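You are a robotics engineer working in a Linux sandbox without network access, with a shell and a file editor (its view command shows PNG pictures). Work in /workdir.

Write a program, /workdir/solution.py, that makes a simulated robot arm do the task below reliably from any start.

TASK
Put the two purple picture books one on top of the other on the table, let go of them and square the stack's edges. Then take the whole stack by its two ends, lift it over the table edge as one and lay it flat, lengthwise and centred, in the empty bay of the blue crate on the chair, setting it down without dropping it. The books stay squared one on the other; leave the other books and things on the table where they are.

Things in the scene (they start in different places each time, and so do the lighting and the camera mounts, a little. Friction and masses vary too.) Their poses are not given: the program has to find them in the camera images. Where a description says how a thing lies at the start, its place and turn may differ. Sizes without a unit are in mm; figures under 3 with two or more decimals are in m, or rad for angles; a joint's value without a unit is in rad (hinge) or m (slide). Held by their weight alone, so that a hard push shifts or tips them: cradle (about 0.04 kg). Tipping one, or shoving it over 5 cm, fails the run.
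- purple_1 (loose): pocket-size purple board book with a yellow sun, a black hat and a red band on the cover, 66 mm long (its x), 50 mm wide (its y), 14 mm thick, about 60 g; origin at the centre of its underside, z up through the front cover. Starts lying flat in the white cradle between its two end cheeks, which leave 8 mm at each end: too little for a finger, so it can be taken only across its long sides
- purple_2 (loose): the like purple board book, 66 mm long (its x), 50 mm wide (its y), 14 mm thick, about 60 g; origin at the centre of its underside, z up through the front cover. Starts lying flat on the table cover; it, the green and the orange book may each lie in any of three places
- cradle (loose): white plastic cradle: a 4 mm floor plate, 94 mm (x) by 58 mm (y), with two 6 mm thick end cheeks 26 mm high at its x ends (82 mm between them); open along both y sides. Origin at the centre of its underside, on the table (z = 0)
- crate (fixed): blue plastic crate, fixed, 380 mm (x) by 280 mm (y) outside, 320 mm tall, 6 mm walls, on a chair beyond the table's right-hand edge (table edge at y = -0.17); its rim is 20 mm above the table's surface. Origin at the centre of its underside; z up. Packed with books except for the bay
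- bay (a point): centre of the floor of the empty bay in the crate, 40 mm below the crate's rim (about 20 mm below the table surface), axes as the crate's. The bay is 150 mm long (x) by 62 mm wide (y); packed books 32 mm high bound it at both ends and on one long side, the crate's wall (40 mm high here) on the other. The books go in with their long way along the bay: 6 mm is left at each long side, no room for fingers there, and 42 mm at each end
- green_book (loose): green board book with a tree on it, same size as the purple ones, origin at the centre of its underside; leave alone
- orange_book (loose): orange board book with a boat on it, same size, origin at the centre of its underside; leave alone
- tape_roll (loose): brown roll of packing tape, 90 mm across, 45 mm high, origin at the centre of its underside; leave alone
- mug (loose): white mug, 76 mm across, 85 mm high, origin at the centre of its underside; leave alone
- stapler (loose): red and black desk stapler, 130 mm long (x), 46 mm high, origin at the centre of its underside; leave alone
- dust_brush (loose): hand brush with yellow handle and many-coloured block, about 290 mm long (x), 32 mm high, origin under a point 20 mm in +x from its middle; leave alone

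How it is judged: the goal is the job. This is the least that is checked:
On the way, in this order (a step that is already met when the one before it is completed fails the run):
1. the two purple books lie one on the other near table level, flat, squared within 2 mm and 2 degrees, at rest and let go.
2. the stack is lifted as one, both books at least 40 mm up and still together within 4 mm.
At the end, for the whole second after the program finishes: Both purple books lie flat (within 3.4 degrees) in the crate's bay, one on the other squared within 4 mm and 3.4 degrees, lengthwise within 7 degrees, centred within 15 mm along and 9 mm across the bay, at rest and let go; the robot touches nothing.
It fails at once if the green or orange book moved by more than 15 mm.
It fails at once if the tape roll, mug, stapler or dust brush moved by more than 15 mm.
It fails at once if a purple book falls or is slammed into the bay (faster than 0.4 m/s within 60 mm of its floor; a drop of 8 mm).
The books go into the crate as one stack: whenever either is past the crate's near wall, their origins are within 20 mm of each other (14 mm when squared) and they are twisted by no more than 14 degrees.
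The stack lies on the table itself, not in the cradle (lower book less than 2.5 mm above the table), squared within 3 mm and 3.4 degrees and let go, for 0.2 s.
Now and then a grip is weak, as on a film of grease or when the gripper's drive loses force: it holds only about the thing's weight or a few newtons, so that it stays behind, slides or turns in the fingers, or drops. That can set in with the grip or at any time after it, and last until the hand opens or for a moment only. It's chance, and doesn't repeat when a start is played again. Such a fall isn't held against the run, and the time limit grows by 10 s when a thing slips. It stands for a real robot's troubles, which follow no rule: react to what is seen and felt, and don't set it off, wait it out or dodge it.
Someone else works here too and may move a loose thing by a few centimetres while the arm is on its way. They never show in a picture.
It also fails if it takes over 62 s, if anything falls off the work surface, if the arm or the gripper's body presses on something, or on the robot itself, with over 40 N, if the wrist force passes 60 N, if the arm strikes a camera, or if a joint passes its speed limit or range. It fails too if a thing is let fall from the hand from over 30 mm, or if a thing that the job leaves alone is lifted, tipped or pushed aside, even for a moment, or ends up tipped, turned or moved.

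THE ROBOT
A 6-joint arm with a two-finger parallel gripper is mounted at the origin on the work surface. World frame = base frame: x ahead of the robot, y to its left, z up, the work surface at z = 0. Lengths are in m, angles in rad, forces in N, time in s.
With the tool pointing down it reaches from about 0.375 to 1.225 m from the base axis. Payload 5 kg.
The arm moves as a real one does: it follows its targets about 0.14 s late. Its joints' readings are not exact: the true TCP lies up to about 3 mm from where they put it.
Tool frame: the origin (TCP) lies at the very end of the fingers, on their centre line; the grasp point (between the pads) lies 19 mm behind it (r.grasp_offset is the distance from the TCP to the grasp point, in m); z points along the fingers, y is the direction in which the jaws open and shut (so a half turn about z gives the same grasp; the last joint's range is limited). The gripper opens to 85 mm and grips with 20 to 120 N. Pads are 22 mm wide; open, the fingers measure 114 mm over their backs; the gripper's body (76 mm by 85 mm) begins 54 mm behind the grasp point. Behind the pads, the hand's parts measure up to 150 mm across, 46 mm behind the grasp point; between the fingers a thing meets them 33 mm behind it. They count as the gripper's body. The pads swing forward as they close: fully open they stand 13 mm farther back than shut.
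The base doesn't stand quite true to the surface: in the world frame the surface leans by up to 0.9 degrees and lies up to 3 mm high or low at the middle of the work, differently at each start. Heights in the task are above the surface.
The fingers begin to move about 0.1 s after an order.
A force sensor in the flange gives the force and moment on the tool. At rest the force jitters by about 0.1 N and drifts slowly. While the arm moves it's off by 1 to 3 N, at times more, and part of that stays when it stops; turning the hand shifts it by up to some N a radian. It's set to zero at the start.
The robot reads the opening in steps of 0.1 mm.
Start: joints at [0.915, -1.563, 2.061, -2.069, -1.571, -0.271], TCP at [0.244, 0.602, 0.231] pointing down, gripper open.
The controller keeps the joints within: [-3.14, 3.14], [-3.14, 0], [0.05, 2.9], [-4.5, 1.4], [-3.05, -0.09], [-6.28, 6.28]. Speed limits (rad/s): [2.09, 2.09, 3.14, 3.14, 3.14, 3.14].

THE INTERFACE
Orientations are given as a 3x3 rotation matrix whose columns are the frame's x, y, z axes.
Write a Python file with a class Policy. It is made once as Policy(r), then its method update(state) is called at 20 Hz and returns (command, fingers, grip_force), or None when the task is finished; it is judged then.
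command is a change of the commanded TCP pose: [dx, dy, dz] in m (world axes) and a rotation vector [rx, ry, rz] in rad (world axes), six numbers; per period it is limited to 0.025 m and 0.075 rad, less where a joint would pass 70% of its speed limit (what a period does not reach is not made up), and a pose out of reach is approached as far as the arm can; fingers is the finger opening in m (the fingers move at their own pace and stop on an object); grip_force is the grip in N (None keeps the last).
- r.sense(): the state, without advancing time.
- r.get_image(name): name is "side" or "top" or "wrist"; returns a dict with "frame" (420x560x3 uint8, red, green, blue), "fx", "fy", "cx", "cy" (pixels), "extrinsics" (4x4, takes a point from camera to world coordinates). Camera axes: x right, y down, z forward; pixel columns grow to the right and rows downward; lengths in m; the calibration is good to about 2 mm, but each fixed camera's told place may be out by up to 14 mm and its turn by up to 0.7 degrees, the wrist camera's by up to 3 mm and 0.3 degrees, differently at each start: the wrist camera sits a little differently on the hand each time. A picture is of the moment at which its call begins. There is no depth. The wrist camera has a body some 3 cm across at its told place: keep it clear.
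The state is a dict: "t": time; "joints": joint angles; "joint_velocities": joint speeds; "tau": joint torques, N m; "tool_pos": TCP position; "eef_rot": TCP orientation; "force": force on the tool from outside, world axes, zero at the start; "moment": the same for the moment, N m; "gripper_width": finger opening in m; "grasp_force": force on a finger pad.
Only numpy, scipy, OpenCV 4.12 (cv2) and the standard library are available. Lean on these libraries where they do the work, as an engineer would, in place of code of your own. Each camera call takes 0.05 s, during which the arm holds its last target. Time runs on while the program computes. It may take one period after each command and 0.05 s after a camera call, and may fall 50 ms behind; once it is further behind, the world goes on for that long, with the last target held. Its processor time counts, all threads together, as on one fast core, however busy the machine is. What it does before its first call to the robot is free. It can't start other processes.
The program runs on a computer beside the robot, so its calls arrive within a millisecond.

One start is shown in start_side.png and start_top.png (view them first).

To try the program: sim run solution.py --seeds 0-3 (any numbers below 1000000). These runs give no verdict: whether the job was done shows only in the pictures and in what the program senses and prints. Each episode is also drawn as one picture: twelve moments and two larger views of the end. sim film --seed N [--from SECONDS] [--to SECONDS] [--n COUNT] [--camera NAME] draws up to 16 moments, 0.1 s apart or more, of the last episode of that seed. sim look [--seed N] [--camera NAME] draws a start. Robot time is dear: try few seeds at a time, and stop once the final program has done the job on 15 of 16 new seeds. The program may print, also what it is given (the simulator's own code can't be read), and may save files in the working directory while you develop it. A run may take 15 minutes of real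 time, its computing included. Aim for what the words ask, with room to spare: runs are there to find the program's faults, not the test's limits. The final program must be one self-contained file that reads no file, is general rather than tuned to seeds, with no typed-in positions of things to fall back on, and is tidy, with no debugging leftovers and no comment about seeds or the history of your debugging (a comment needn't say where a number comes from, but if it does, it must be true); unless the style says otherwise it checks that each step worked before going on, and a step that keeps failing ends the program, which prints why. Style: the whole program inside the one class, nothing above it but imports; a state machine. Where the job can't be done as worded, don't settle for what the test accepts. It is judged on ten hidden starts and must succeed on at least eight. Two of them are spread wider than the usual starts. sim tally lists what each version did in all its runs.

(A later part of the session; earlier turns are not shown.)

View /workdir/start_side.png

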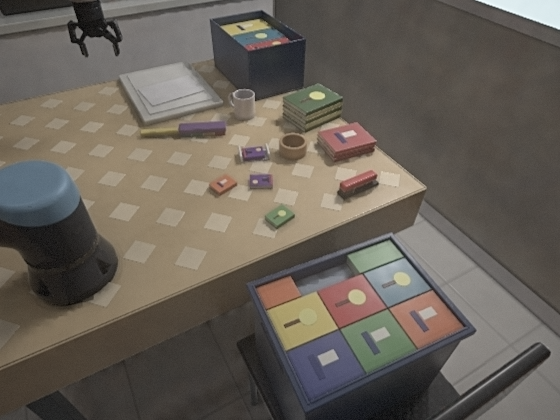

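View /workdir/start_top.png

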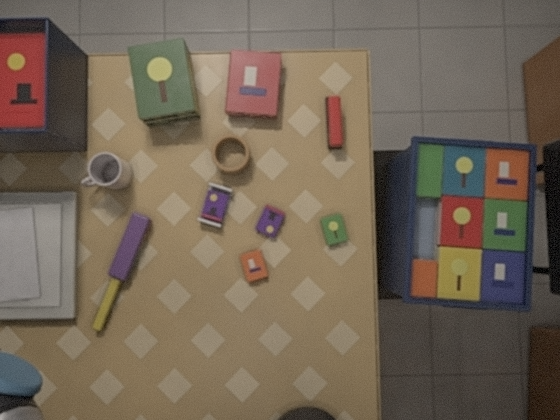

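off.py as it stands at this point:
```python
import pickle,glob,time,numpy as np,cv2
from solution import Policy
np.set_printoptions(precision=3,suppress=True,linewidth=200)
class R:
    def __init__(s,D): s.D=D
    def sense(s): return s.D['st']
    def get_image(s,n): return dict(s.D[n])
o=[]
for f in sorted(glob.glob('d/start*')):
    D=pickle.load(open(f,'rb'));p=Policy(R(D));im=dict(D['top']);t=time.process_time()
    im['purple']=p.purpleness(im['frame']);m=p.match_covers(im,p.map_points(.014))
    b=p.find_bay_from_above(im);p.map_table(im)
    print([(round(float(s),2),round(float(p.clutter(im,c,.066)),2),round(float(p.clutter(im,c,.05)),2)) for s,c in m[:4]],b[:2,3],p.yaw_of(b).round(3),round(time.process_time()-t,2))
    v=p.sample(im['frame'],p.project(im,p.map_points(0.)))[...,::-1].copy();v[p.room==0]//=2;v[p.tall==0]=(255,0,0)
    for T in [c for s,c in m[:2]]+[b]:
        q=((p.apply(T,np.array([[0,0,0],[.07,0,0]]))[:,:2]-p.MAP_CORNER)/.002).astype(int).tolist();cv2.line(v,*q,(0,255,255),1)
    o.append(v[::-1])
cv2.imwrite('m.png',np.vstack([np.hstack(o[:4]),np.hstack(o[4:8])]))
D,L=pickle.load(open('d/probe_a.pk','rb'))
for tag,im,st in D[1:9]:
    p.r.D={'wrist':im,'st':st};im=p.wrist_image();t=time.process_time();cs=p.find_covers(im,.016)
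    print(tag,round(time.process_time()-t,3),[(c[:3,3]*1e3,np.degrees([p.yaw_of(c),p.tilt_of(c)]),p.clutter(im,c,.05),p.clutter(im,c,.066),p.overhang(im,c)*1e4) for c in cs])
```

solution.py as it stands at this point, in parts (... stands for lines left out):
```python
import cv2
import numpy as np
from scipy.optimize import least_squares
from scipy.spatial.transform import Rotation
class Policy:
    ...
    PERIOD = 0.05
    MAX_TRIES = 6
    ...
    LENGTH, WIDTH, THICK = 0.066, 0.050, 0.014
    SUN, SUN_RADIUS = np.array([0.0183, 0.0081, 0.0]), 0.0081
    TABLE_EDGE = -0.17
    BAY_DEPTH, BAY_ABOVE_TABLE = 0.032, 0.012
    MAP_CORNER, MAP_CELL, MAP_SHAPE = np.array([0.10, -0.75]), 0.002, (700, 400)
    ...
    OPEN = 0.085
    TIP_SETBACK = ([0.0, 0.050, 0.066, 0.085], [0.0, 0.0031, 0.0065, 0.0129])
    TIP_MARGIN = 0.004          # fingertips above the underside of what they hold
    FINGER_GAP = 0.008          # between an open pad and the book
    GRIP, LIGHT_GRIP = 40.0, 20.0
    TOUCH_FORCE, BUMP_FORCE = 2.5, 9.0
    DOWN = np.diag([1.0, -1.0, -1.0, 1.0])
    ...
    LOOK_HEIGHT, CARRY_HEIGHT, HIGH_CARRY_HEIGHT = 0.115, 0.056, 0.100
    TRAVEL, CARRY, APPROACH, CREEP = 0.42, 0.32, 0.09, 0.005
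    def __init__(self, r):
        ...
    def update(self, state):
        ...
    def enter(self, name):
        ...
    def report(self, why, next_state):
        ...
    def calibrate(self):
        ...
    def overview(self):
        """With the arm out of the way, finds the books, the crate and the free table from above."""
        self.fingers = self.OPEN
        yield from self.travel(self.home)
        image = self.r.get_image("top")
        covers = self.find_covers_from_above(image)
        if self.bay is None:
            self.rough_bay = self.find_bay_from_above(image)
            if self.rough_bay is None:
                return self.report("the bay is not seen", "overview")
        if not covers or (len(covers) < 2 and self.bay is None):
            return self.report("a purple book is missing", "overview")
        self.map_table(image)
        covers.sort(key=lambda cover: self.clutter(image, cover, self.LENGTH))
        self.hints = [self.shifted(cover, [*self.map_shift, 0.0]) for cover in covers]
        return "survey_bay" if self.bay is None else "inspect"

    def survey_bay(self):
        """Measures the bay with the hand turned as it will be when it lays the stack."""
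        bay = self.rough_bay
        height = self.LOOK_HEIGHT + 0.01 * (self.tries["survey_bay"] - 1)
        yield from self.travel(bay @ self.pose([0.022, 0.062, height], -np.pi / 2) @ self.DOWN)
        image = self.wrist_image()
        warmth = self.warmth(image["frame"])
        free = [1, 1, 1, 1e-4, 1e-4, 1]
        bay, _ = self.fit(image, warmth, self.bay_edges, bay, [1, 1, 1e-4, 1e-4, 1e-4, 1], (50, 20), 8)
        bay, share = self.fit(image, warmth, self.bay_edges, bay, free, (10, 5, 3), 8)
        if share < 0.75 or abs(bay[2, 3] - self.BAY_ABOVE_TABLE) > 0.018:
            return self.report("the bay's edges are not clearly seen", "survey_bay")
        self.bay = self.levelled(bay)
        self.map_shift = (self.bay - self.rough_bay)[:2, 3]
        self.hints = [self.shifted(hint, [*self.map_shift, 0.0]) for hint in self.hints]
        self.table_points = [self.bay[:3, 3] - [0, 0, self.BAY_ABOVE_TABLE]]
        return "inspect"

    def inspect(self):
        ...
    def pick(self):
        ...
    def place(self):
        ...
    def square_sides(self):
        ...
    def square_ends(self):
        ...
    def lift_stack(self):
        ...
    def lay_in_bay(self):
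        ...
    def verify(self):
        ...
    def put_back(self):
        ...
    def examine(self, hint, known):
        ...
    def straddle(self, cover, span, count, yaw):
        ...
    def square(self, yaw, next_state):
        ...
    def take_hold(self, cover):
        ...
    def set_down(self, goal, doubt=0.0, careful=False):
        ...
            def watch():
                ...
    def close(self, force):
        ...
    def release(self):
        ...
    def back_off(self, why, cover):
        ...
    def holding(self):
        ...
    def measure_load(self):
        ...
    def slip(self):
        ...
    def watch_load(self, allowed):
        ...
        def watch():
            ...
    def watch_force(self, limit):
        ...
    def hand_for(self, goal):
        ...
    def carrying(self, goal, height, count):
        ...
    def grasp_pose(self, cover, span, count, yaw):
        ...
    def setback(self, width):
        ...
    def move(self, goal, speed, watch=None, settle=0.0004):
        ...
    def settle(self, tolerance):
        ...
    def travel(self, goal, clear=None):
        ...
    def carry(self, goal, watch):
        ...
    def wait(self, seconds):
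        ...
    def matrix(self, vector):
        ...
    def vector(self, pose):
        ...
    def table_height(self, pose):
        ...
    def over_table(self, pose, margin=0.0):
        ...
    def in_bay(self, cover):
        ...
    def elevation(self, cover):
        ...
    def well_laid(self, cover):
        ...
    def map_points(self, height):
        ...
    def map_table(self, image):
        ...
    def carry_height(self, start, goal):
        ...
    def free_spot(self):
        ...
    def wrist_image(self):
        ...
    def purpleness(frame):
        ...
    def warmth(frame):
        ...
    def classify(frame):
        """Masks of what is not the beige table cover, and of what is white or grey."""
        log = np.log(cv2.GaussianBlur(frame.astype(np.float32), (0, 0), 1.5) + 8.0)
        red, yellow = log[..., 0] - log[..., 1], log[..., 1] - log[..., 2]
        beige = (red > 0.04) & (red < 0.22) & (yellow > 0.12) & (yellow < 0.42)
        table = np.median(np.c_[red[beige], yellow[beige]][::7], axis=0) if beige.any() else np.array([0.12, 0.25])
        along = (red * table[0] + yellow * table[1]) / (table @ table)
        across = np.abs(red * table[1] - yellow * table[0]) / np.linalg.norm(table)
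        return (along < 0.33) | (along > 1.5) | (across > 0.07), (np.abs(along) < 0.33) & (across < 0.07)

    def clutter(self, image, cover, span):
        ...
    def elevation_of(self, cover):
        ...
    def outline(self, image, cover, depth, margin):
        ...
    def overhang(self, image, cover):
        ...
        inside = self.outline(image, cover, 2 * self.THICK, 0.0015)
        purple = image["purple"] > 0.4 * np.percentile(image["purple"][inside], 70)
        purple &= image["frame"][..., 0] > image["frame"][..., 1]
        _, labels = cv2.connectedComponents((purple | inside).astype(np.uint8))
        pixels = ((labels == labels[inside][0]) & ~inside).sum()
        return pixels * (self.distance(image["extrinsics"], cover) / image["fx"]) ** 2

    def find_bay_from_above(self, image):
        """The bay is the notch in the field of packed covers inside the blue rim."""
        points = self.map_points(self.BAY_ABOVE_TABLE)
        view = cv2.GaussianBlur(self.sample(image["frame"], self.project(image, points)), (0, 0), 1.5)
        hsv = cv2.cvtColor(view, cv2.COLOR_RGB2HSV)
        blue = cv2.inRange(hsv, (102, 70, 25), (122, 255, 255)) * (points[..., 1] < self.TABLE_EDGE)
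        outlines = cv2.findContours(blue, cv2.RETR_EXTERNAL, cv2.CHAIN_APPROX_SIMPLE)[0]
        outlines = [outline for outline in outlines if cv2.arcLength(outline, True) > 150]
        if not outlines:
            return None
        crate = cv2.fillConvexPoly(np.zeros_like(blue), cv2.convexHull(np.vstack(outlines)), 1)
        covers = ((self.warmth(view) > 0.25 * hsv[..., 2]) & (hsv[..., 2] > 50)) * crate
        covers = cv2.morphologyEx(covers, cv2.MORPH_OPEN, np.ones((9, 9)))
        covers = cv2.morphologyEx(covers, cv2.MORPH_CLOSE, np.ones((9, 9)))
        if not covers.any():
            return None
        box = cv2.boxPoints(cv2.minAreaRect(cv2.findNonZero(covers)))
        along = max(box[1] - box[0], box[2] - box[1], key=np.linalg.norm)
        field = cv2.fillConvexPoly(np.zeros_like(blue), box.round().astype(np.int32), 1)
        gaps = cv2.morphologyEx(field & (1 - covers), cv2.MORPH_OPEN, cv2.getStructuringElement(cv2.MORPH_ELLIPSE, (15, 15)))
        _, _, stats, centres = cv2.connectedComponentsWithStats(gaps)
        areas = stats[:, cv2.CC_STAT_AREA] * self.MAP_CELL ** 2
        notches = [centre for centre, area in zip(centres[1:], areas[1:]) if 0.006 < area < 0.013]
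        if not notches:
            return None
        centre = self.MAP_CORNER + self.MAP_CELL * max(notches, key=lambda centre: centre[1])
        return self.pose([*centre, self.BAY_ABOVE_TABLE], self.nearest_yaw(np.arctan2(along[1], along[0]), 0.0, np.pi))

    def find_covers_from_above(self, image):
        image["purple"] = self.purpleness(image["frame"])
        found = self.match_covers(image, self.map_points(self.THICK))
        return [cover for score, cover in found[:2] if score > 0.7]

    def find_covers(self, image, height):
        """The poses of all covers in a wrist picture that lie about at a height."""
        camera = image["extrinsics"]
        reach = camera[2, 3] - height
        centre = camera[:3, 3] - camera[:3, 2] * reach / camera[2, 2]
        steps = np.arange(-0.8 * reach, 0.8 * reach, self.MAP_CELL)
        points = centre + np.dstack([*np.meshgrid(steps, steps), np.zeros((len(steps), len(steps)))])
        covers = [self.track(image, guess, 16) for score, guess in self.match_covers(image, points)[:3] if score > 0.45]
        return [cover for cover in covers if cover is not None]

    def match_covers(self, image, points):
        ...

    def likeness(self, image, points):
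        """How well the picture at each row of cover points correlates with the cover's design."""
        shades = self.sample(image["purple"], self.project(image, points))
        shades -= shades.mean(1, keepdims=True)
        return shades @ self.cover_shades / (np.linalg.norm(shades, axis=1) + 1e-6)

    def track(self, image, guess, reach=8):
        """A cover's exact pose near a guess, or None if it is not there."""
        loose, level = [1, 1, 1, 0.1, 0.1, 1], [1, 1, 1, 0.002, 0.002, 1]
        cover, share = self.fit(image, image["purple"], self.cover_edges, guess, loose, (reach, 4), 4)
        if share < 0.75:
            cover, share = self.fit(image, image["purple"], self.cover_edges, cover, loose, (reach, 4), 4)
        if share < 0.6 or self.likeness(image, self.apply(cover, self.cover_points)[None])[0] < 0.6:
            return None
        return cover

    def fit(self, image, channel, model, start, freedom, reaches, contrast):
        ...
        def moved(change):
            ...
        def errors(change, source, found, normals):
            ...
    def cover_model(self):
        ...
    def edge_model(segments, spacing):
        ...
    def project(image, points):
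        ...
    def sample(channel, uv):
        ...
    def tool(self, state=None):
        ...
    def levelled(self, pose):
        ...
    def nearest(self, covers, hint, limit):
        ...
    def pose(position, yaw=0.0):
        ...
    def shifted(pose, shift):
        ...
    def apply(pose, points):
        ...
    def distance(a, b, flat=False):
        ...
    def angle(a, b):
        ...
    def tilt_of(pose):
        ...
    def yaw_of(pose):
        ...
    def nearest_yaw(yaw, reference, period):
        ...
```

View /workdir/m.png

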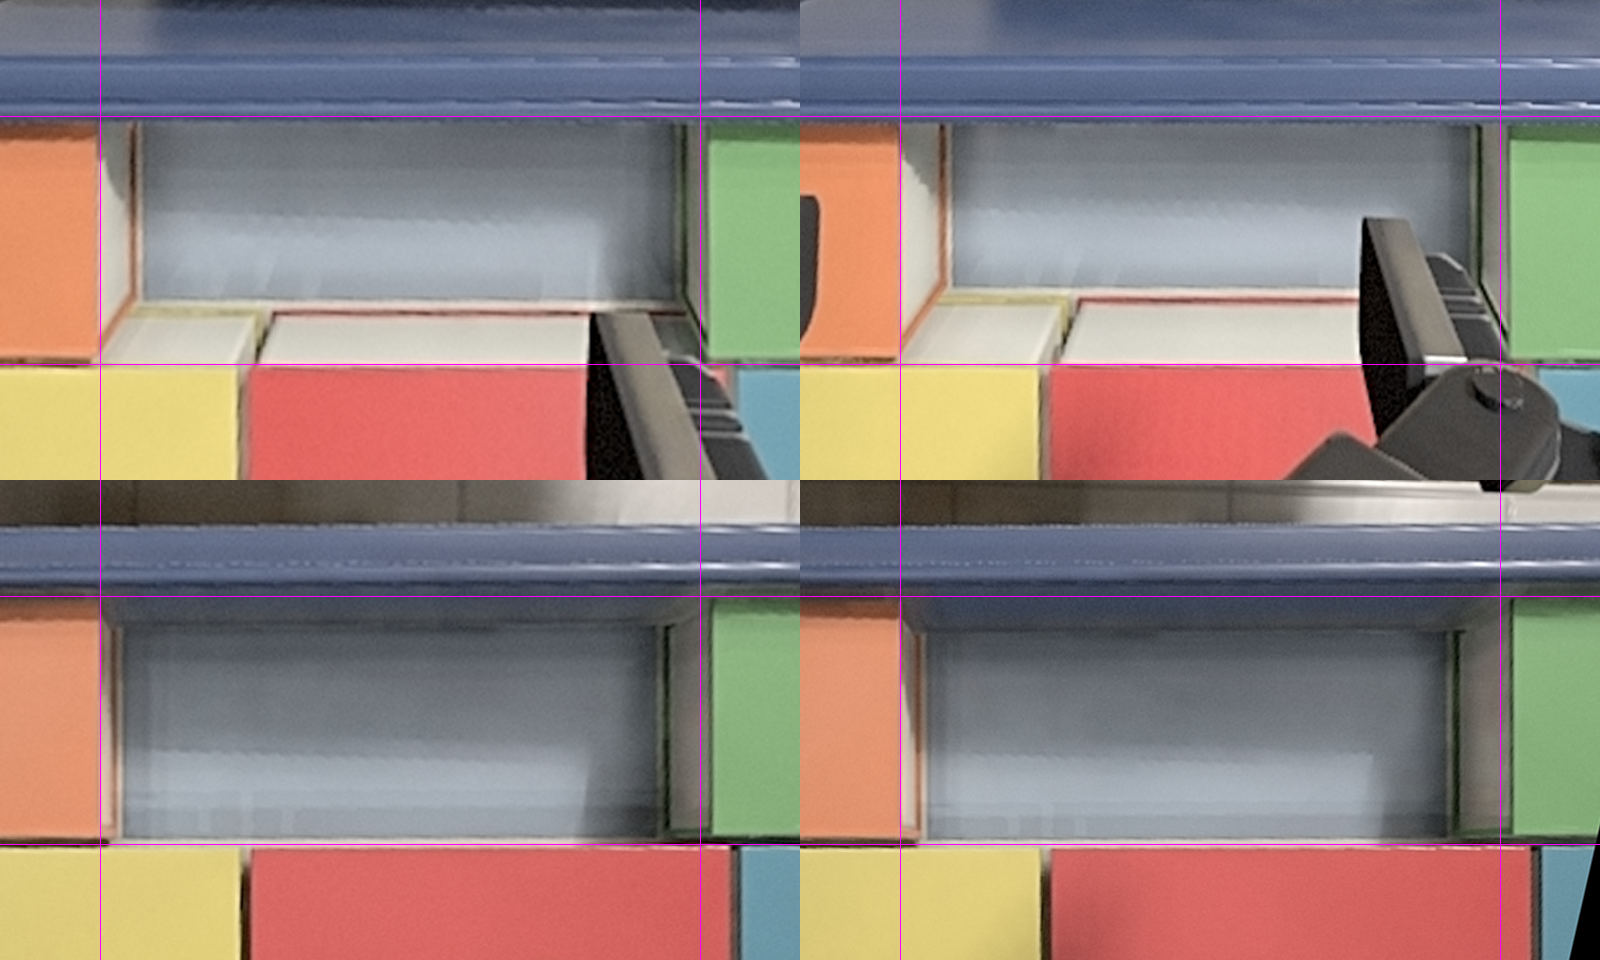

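```bash
cd /workdir; python3 - <<'E'
s=open('/workdir/solution.py').read()
old=s[s.index("    def find_bay_from_above"):s.index("    def find_covers_from_above")]
new='''    def find_bay_from_above(self, image):
        """Matches the notch that the bay makes among the packed covers, beyond the table's edge."""
        points = self.map_points(self.BAY_ABOVE_TABLE)
        points = points[points[:, 0, 1] < self.TABLE_EDGE + 0.06]
        view = self.sample(image["frame"], self.project(image, points))
        covers = np.clip(self.warmth(view) / 30, 0, 1) * (points[..., 1] < self.TABLE_EDGE - 0.02)
        x, y = np.meshgrid(np.arange(-65, 66) * self.MAP_CELL, np.arange(-45, 46) * self.MAP_CELL)
        matches = []
        for yaw in np.radians(np.arange(-42, 43, 3)):
            along, across = x * np.cos(yaw) + y * np.sin(yaw), y * np.cos(yaw) - x * np.sin(yaw)
            in_bay = (np.abs(along) < 0.076) & (across > -0.032)
            weights = np.where((across < 0.031) & ~in_bay, 1.0, -1.0)
            weights *= (np.abs(along) < 0.12) & (np.abs(across) < 0.06)
            scores = cv2.matchTemplate(covers.astype(np.float32), np.float32(weights / (weights > 0).sum()), cv2.TM_CCORR)
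            _, score, _, (column, row) = cv2.minMaxLoc(scores)
            matches.append((score, self.pose(points[row + 45, column + 65], yaw)))
        score, bay = max(matches, key=lambda match: match[0])
        return bay if score > 0.5 else None

'''
s=s.replace(old,new).replace("if score > 0.7]","if score > 0.55]")
open('/workdir/solution.py','w').write(s)
E
sed -i 's/        return bay if score > 0.5 else None/        self.sc=score\n&/' solution.py; sed -i 's/,b\[:2,3\],/,round(p.sc,2),b[:2,3],/' off.py; python3 off.py; sed -i '/self.sc=score/d' solution.py;  sed -i 's/round(p.sc,2),//' off.py
```

View /workdir/m.png

```text
[(0.77, 0.03, 0.08), (0.74, 0.48, 0.05), (0.37, 0.82, 0.78)] 0.8 [ 0.516 -0.3  ] -0.105 0.2
[(0.79, 0.31, 0.0), (0.77, 0.0, 0.0), (0.36, 0.73, 0.81)] 0.8 [ 0.482 -0.254] 0.209 0.22
[(0.8, 0.42, 0.01), (0.77, 0.01, 0.04)] 0.81 [ 0.468 -0.32 ] 0.0 0.17
[(0.78, 0.0, 0.0), (0.77, 0.33, 0.03), (0.37, 0.82, 0.78)] 0.81 [ 0.552 -0.304] -0.157 0.18
[(0.78, 0.33, 0.0), (0.77, 0.0, 0.04)] 0.8 [ 0.548 -0.27 ] 0.0 0.2
[(0.78, 0.44, 0.0), (0.77, 0.0, 0.0)] 0.82 [ 0.52  -0.306] 0.0 0.18
[(0.77, 0.31, 0.01), (0.74, 0.02, 0.01), (0.36, 0.81, 0.81)] 0.81 [ 0.56  -0.286] -0.157 0.17
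[(0.77, 0.08, 0.07), (0.76, 0.55, 0.0)] 0.81 [ 0.536 -0.272] -0.105 0.17
b0_0.12 0.028 [(array([421.588, 293.477,  15.276]), array([-33.67 ,   0.643]), np.float32(0.0), np.float32(0.7577928), np.float64(0.0))]
b0_0.07 0.026 [(array([421.374, 293.851,  15.422]), array([-33.929,   0.907]), np.float32(0.0), np.float32(0.8393308), np.float64(0.0))]
b0_0.04 0.024 [(array([421.5  , 293.814,  15.867]), array([-33.884,   0.745]), np.float32(0.0), np.float32(0.88365096), np.float64(0.0))]
b0_rot 0.03 [(array([421.289, 291.872,  15.898]), array([-33.938,   1.583]), np.float32(0.01199495), np.float32(0.7455808), np.float64(0.0))]
b1_0.12 0.059 [(array([516.02 , -80.905,  36.414]), array([167.707,  17.636]), np.float32(0.0), np.float32(0.0), np.float64(0.0))]
b1_0.07 0.023 [(array([504.508, -73.599,  12.758]), array([165.7  ,   1.215]), np.float32(0.0), np.float32(0.0), np.float64(0.0))]
b1_0.04 0.021 [(array([504.076, -72.993,  11.538]), array([165.912,   0.695]), np.float32(0.21873027), np.float32(0.0), np.float64(0.0))]
b1_rot 0.037 []
```

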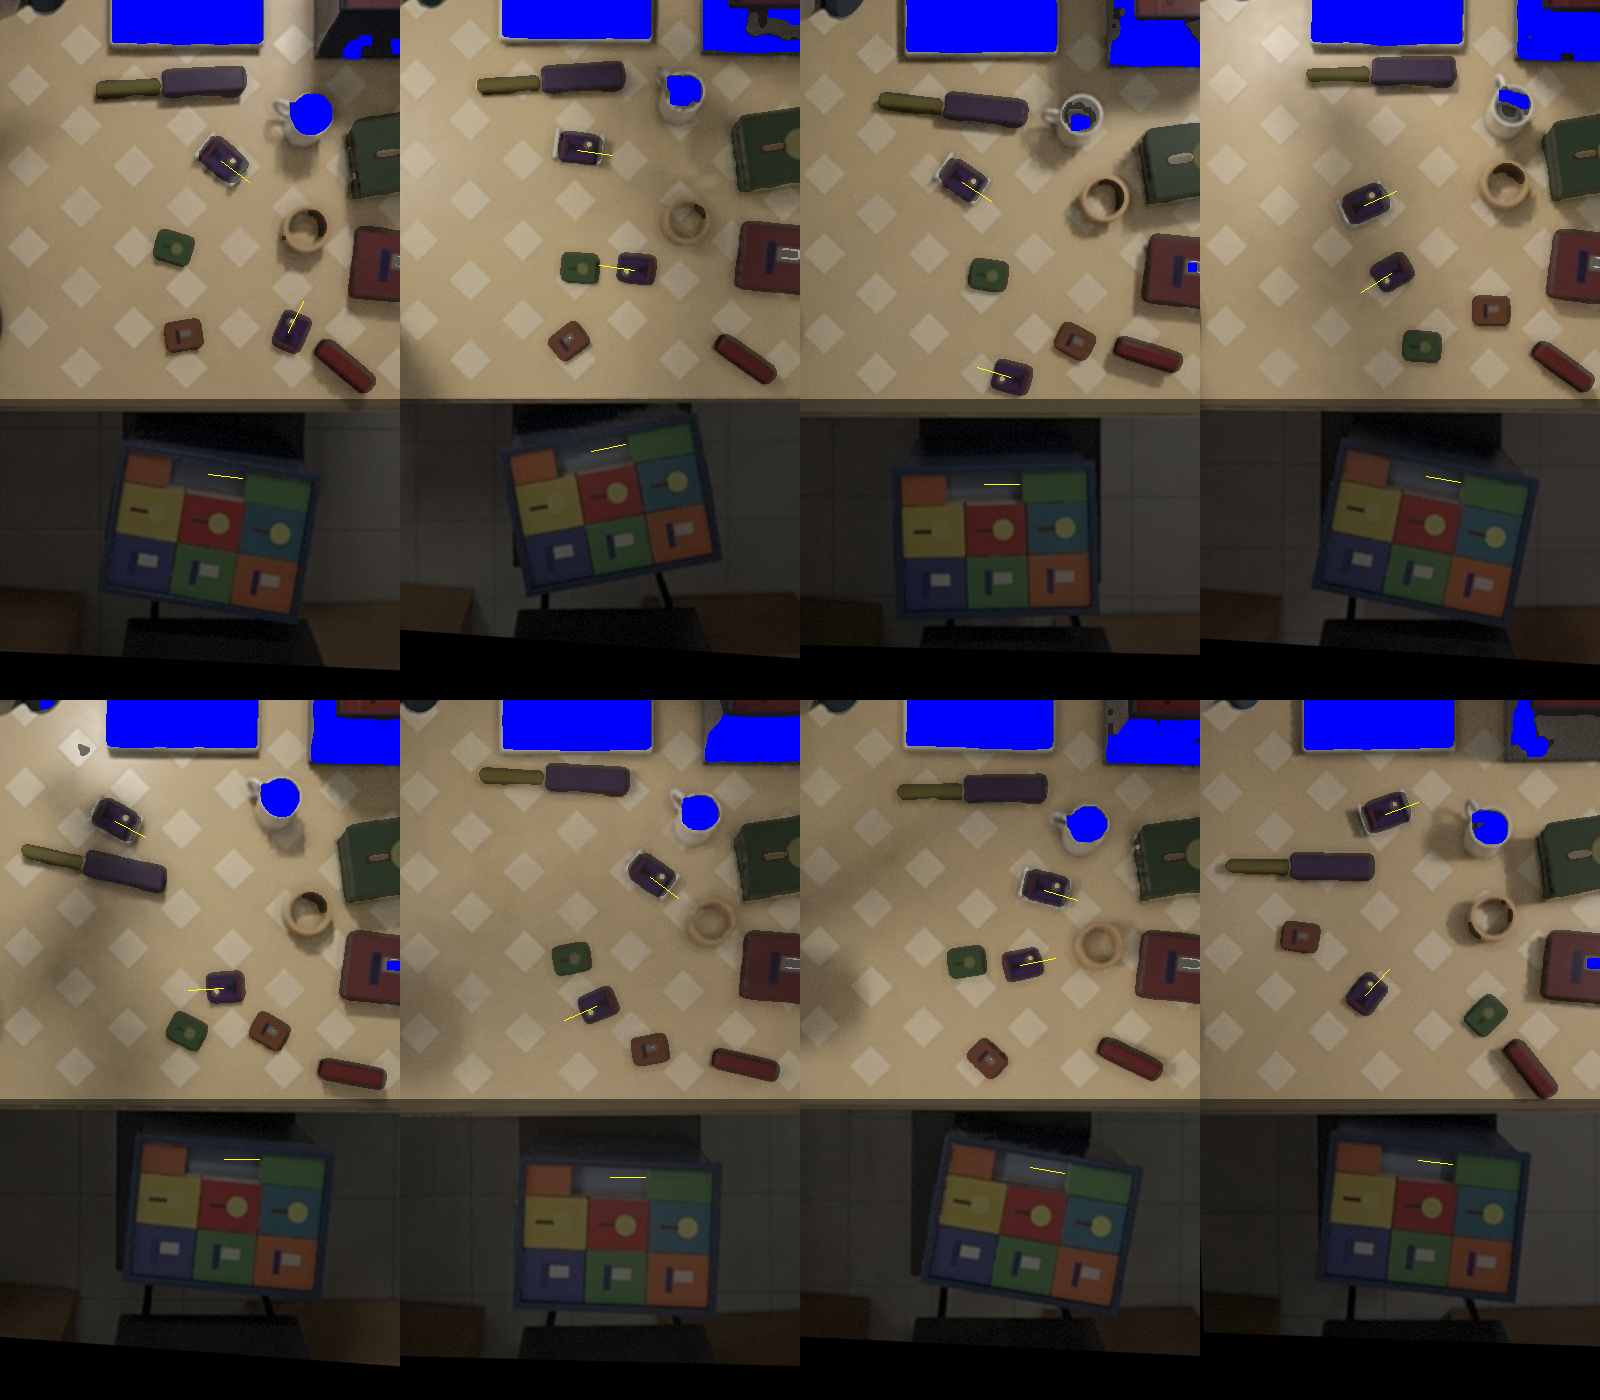

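```bash
cd /workdir; python3 - <<'E'
s=open('/workdir/solution.py').read()
def rep(a,b):
    global s
    assert s.count(a)==1,(a,s.count(a));s=s.replace(a,b)
old=s[s.index("    def track("):s.index("    def fit(")]
rep(old,'''    def track(self, image, guess):
        """A cover's exact pose near a guess, or None if it is not there."""
        pixels_per_mm = 0.001 * image["fx"] / self.distance(image["extrinsics"], guess)
        cover = guess
        for reach in (3, 3, 6):
            reaches = round(reach * pixels_per_mm), 3
            cover, share = self.fit(image, image["purple"], self.cover_edges, cover, [1, 1, 1, 0.03, 0.03, 1], reaches, 4)
            if share > 0.8:
                break
        if share < 0.7 or self.likeness(image, self.apply(cover, self.cover_points)[None])[0] < 0.6:
            return None
        return cover

''')
rep("self.track(image, guess, 16)","self.track(image, guess)")
rep('''    def find_bay_from_above(self, image):
        """Matches the notch that the bay makes among the packed covers, beyond the table's edge."""''','''    def find_bay(self, image):
        """The bay's rough pose, from the notch it makes among the packed covers beyond the table's edge."""''')
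rep("self.find_bay_from_above(image)","self.find_bay(image)")
old=s[s.index("        warmth = self.warmth(image[\"frame\"])\n        free"):s.index("        if share < 0.75 or abs(bay")]
rep(old,'''        bay, share = self.find_bay(image), 0.0
        if bay is not None:
            bay, share = self.fit(image, self.warmth(image["frame"]), self.bay_edges, bay,
                                  [1, 1, 1, 1e-4, 1e-4, 1], (22, 12, 5, 3), 8)
''')
rep("(across > 0.07), (np.abs","(across > 0.04), (np.abs")
rep("across = np.abs(red * table[1]","across = np.abs(red * table[1]")
open('/workdir/solution.py','w').write(s)
E
sed -i 's/find_bay_from_above/find_bay/' off.py
cat >> off.py <<'E'
for tag,im,st in D[11:13]:
    p.r.D={'wrist':im,'st':st};im=p.wrist_image();b=p.find_bay(im);print(b[:3,3],p.yaw_of(b))
    b,sh=p.fit(im,p.warmth(im['frame']),p.bay_edges,b,[1, 1, 1, 1e-4, 1e-4, 1], (22, 12, 5, 3), 8);print(b[:3,3],p.yaw_of(b),sh)
w=[]
for tag,im,st in D[1:9]:
    f=im['frame'][...,::-1].copy();f[p.classify(im['frame'])[0]]=(255,0,0);w.append(cv2.resize(f,(400,300)))
m=cv2.imread('m.png');cv2.imwrite('m.png',np.vstack([m[:420],m[700:1120],np.hstack(w[:4]),np.hstack(w[4:])]))
E
python3 off.py
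```

View /workdir/m.png

```text
[(0.77, 0.15, 0.19), (0.74, 0.48, 0.2), (0.37, 0.82, 0.78)] [ 0.516 -0.3  ] -0.105 0.23
[(0.79, 0.31, 0.02), (0.77, 0.03, 0.08), (0.36, 0.73, 0.81)] [ 0.482 -0.254] 0.209 0.22
[(0.8, 0.42, 0.09), (0.77, 0.09, 0.13)] [ 0.468 -0.32 ] 0.0 0.21
[(0.78, 0.11, 0.11), (0.77, 0.33, 0.1), (0.37, 0.82, 0.78)] [ 0.552 -0.304] -0.157 0.21
[(0.78, 0.33, 0.05), (0.77, 0.06, 0.13)] [ 0.548 -0.27 ] 0.0 0.22
[(0.78, 0.44, 0.09), (0.77, 0.07, 0.04)] [ 0.52  -0.306] 0.0 0.21
[(0.77, 0.31, 0.08), (0.74, 0.11, 0.11), (0.36, 0.81, 0.81)] [ 0.56  -0.286] -0.157 0.22
[(0.77, 0.16, 0.16), (0.76, 0.55, 0.12)] [ 0.536 -0.272] -0.105 0.21
b0_0.12 0.028 [(array([421.525, 293.528,  15.267]), array([-33.734,   0.203]), np.float32(0.0), np.float32(0.7528508), np.float64(0.0))]
b0_0.07 0.029 [(array([421.361, 293.87 ,  15.359]), array([-33.941,   0.879]), np.float32(0.0), np.float32(0.8393308), np.float64(0.0))]
b0_0.04 0.026 [(array([421.5  , 293.816,  15.86 ]), array([-33.89 ,   0.728]), np.float32(0.0), np.float32(0.8844697), np.float64(0.0))]
b0_rot 0.033 [(array([421.267, 291.857,  15.817]), array([-33.962,   1.476]), np.float32(0.011679293), np.float32(0.74542296), np.float64(0.0))]
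b1_0.12 0.037 [(array([504.128, -73.468,  12.279]), array([165.687,   1.562]), np.float32(0.0), np.float32(0.0), np.float64(0.0))]
b1_0.07 0.028 [(array([504.212, -73.368,  12.135]), array([165.782,   1.21 ]), np.float32(0.0), np.float32(0.0), np.float64(0.0))]
b1_0.04 0.031 [(array([504.083, -72.994,  11.548]), array([165.922,   0.674]), np.float32(0.3312421), np.float32(0.0), np.float64(0.0))]
b1_rot 0.029 [(array([504.702, -74.391,  12.559]), array([166.017,   1.487]), np.float32(0.0), np.float32(0.0), np.float64(0.0))]
[ 0.464 -0.312  0.012] 0.05235987755982989
[ 0.465 -0.312  0.01 ] 0.04174597846440007 1.0
[ 0.454 -0.314  0.012] 0.0
[ 0.466 -0.312  0.009] 0.042156142095099165 0.9915254237288136
```

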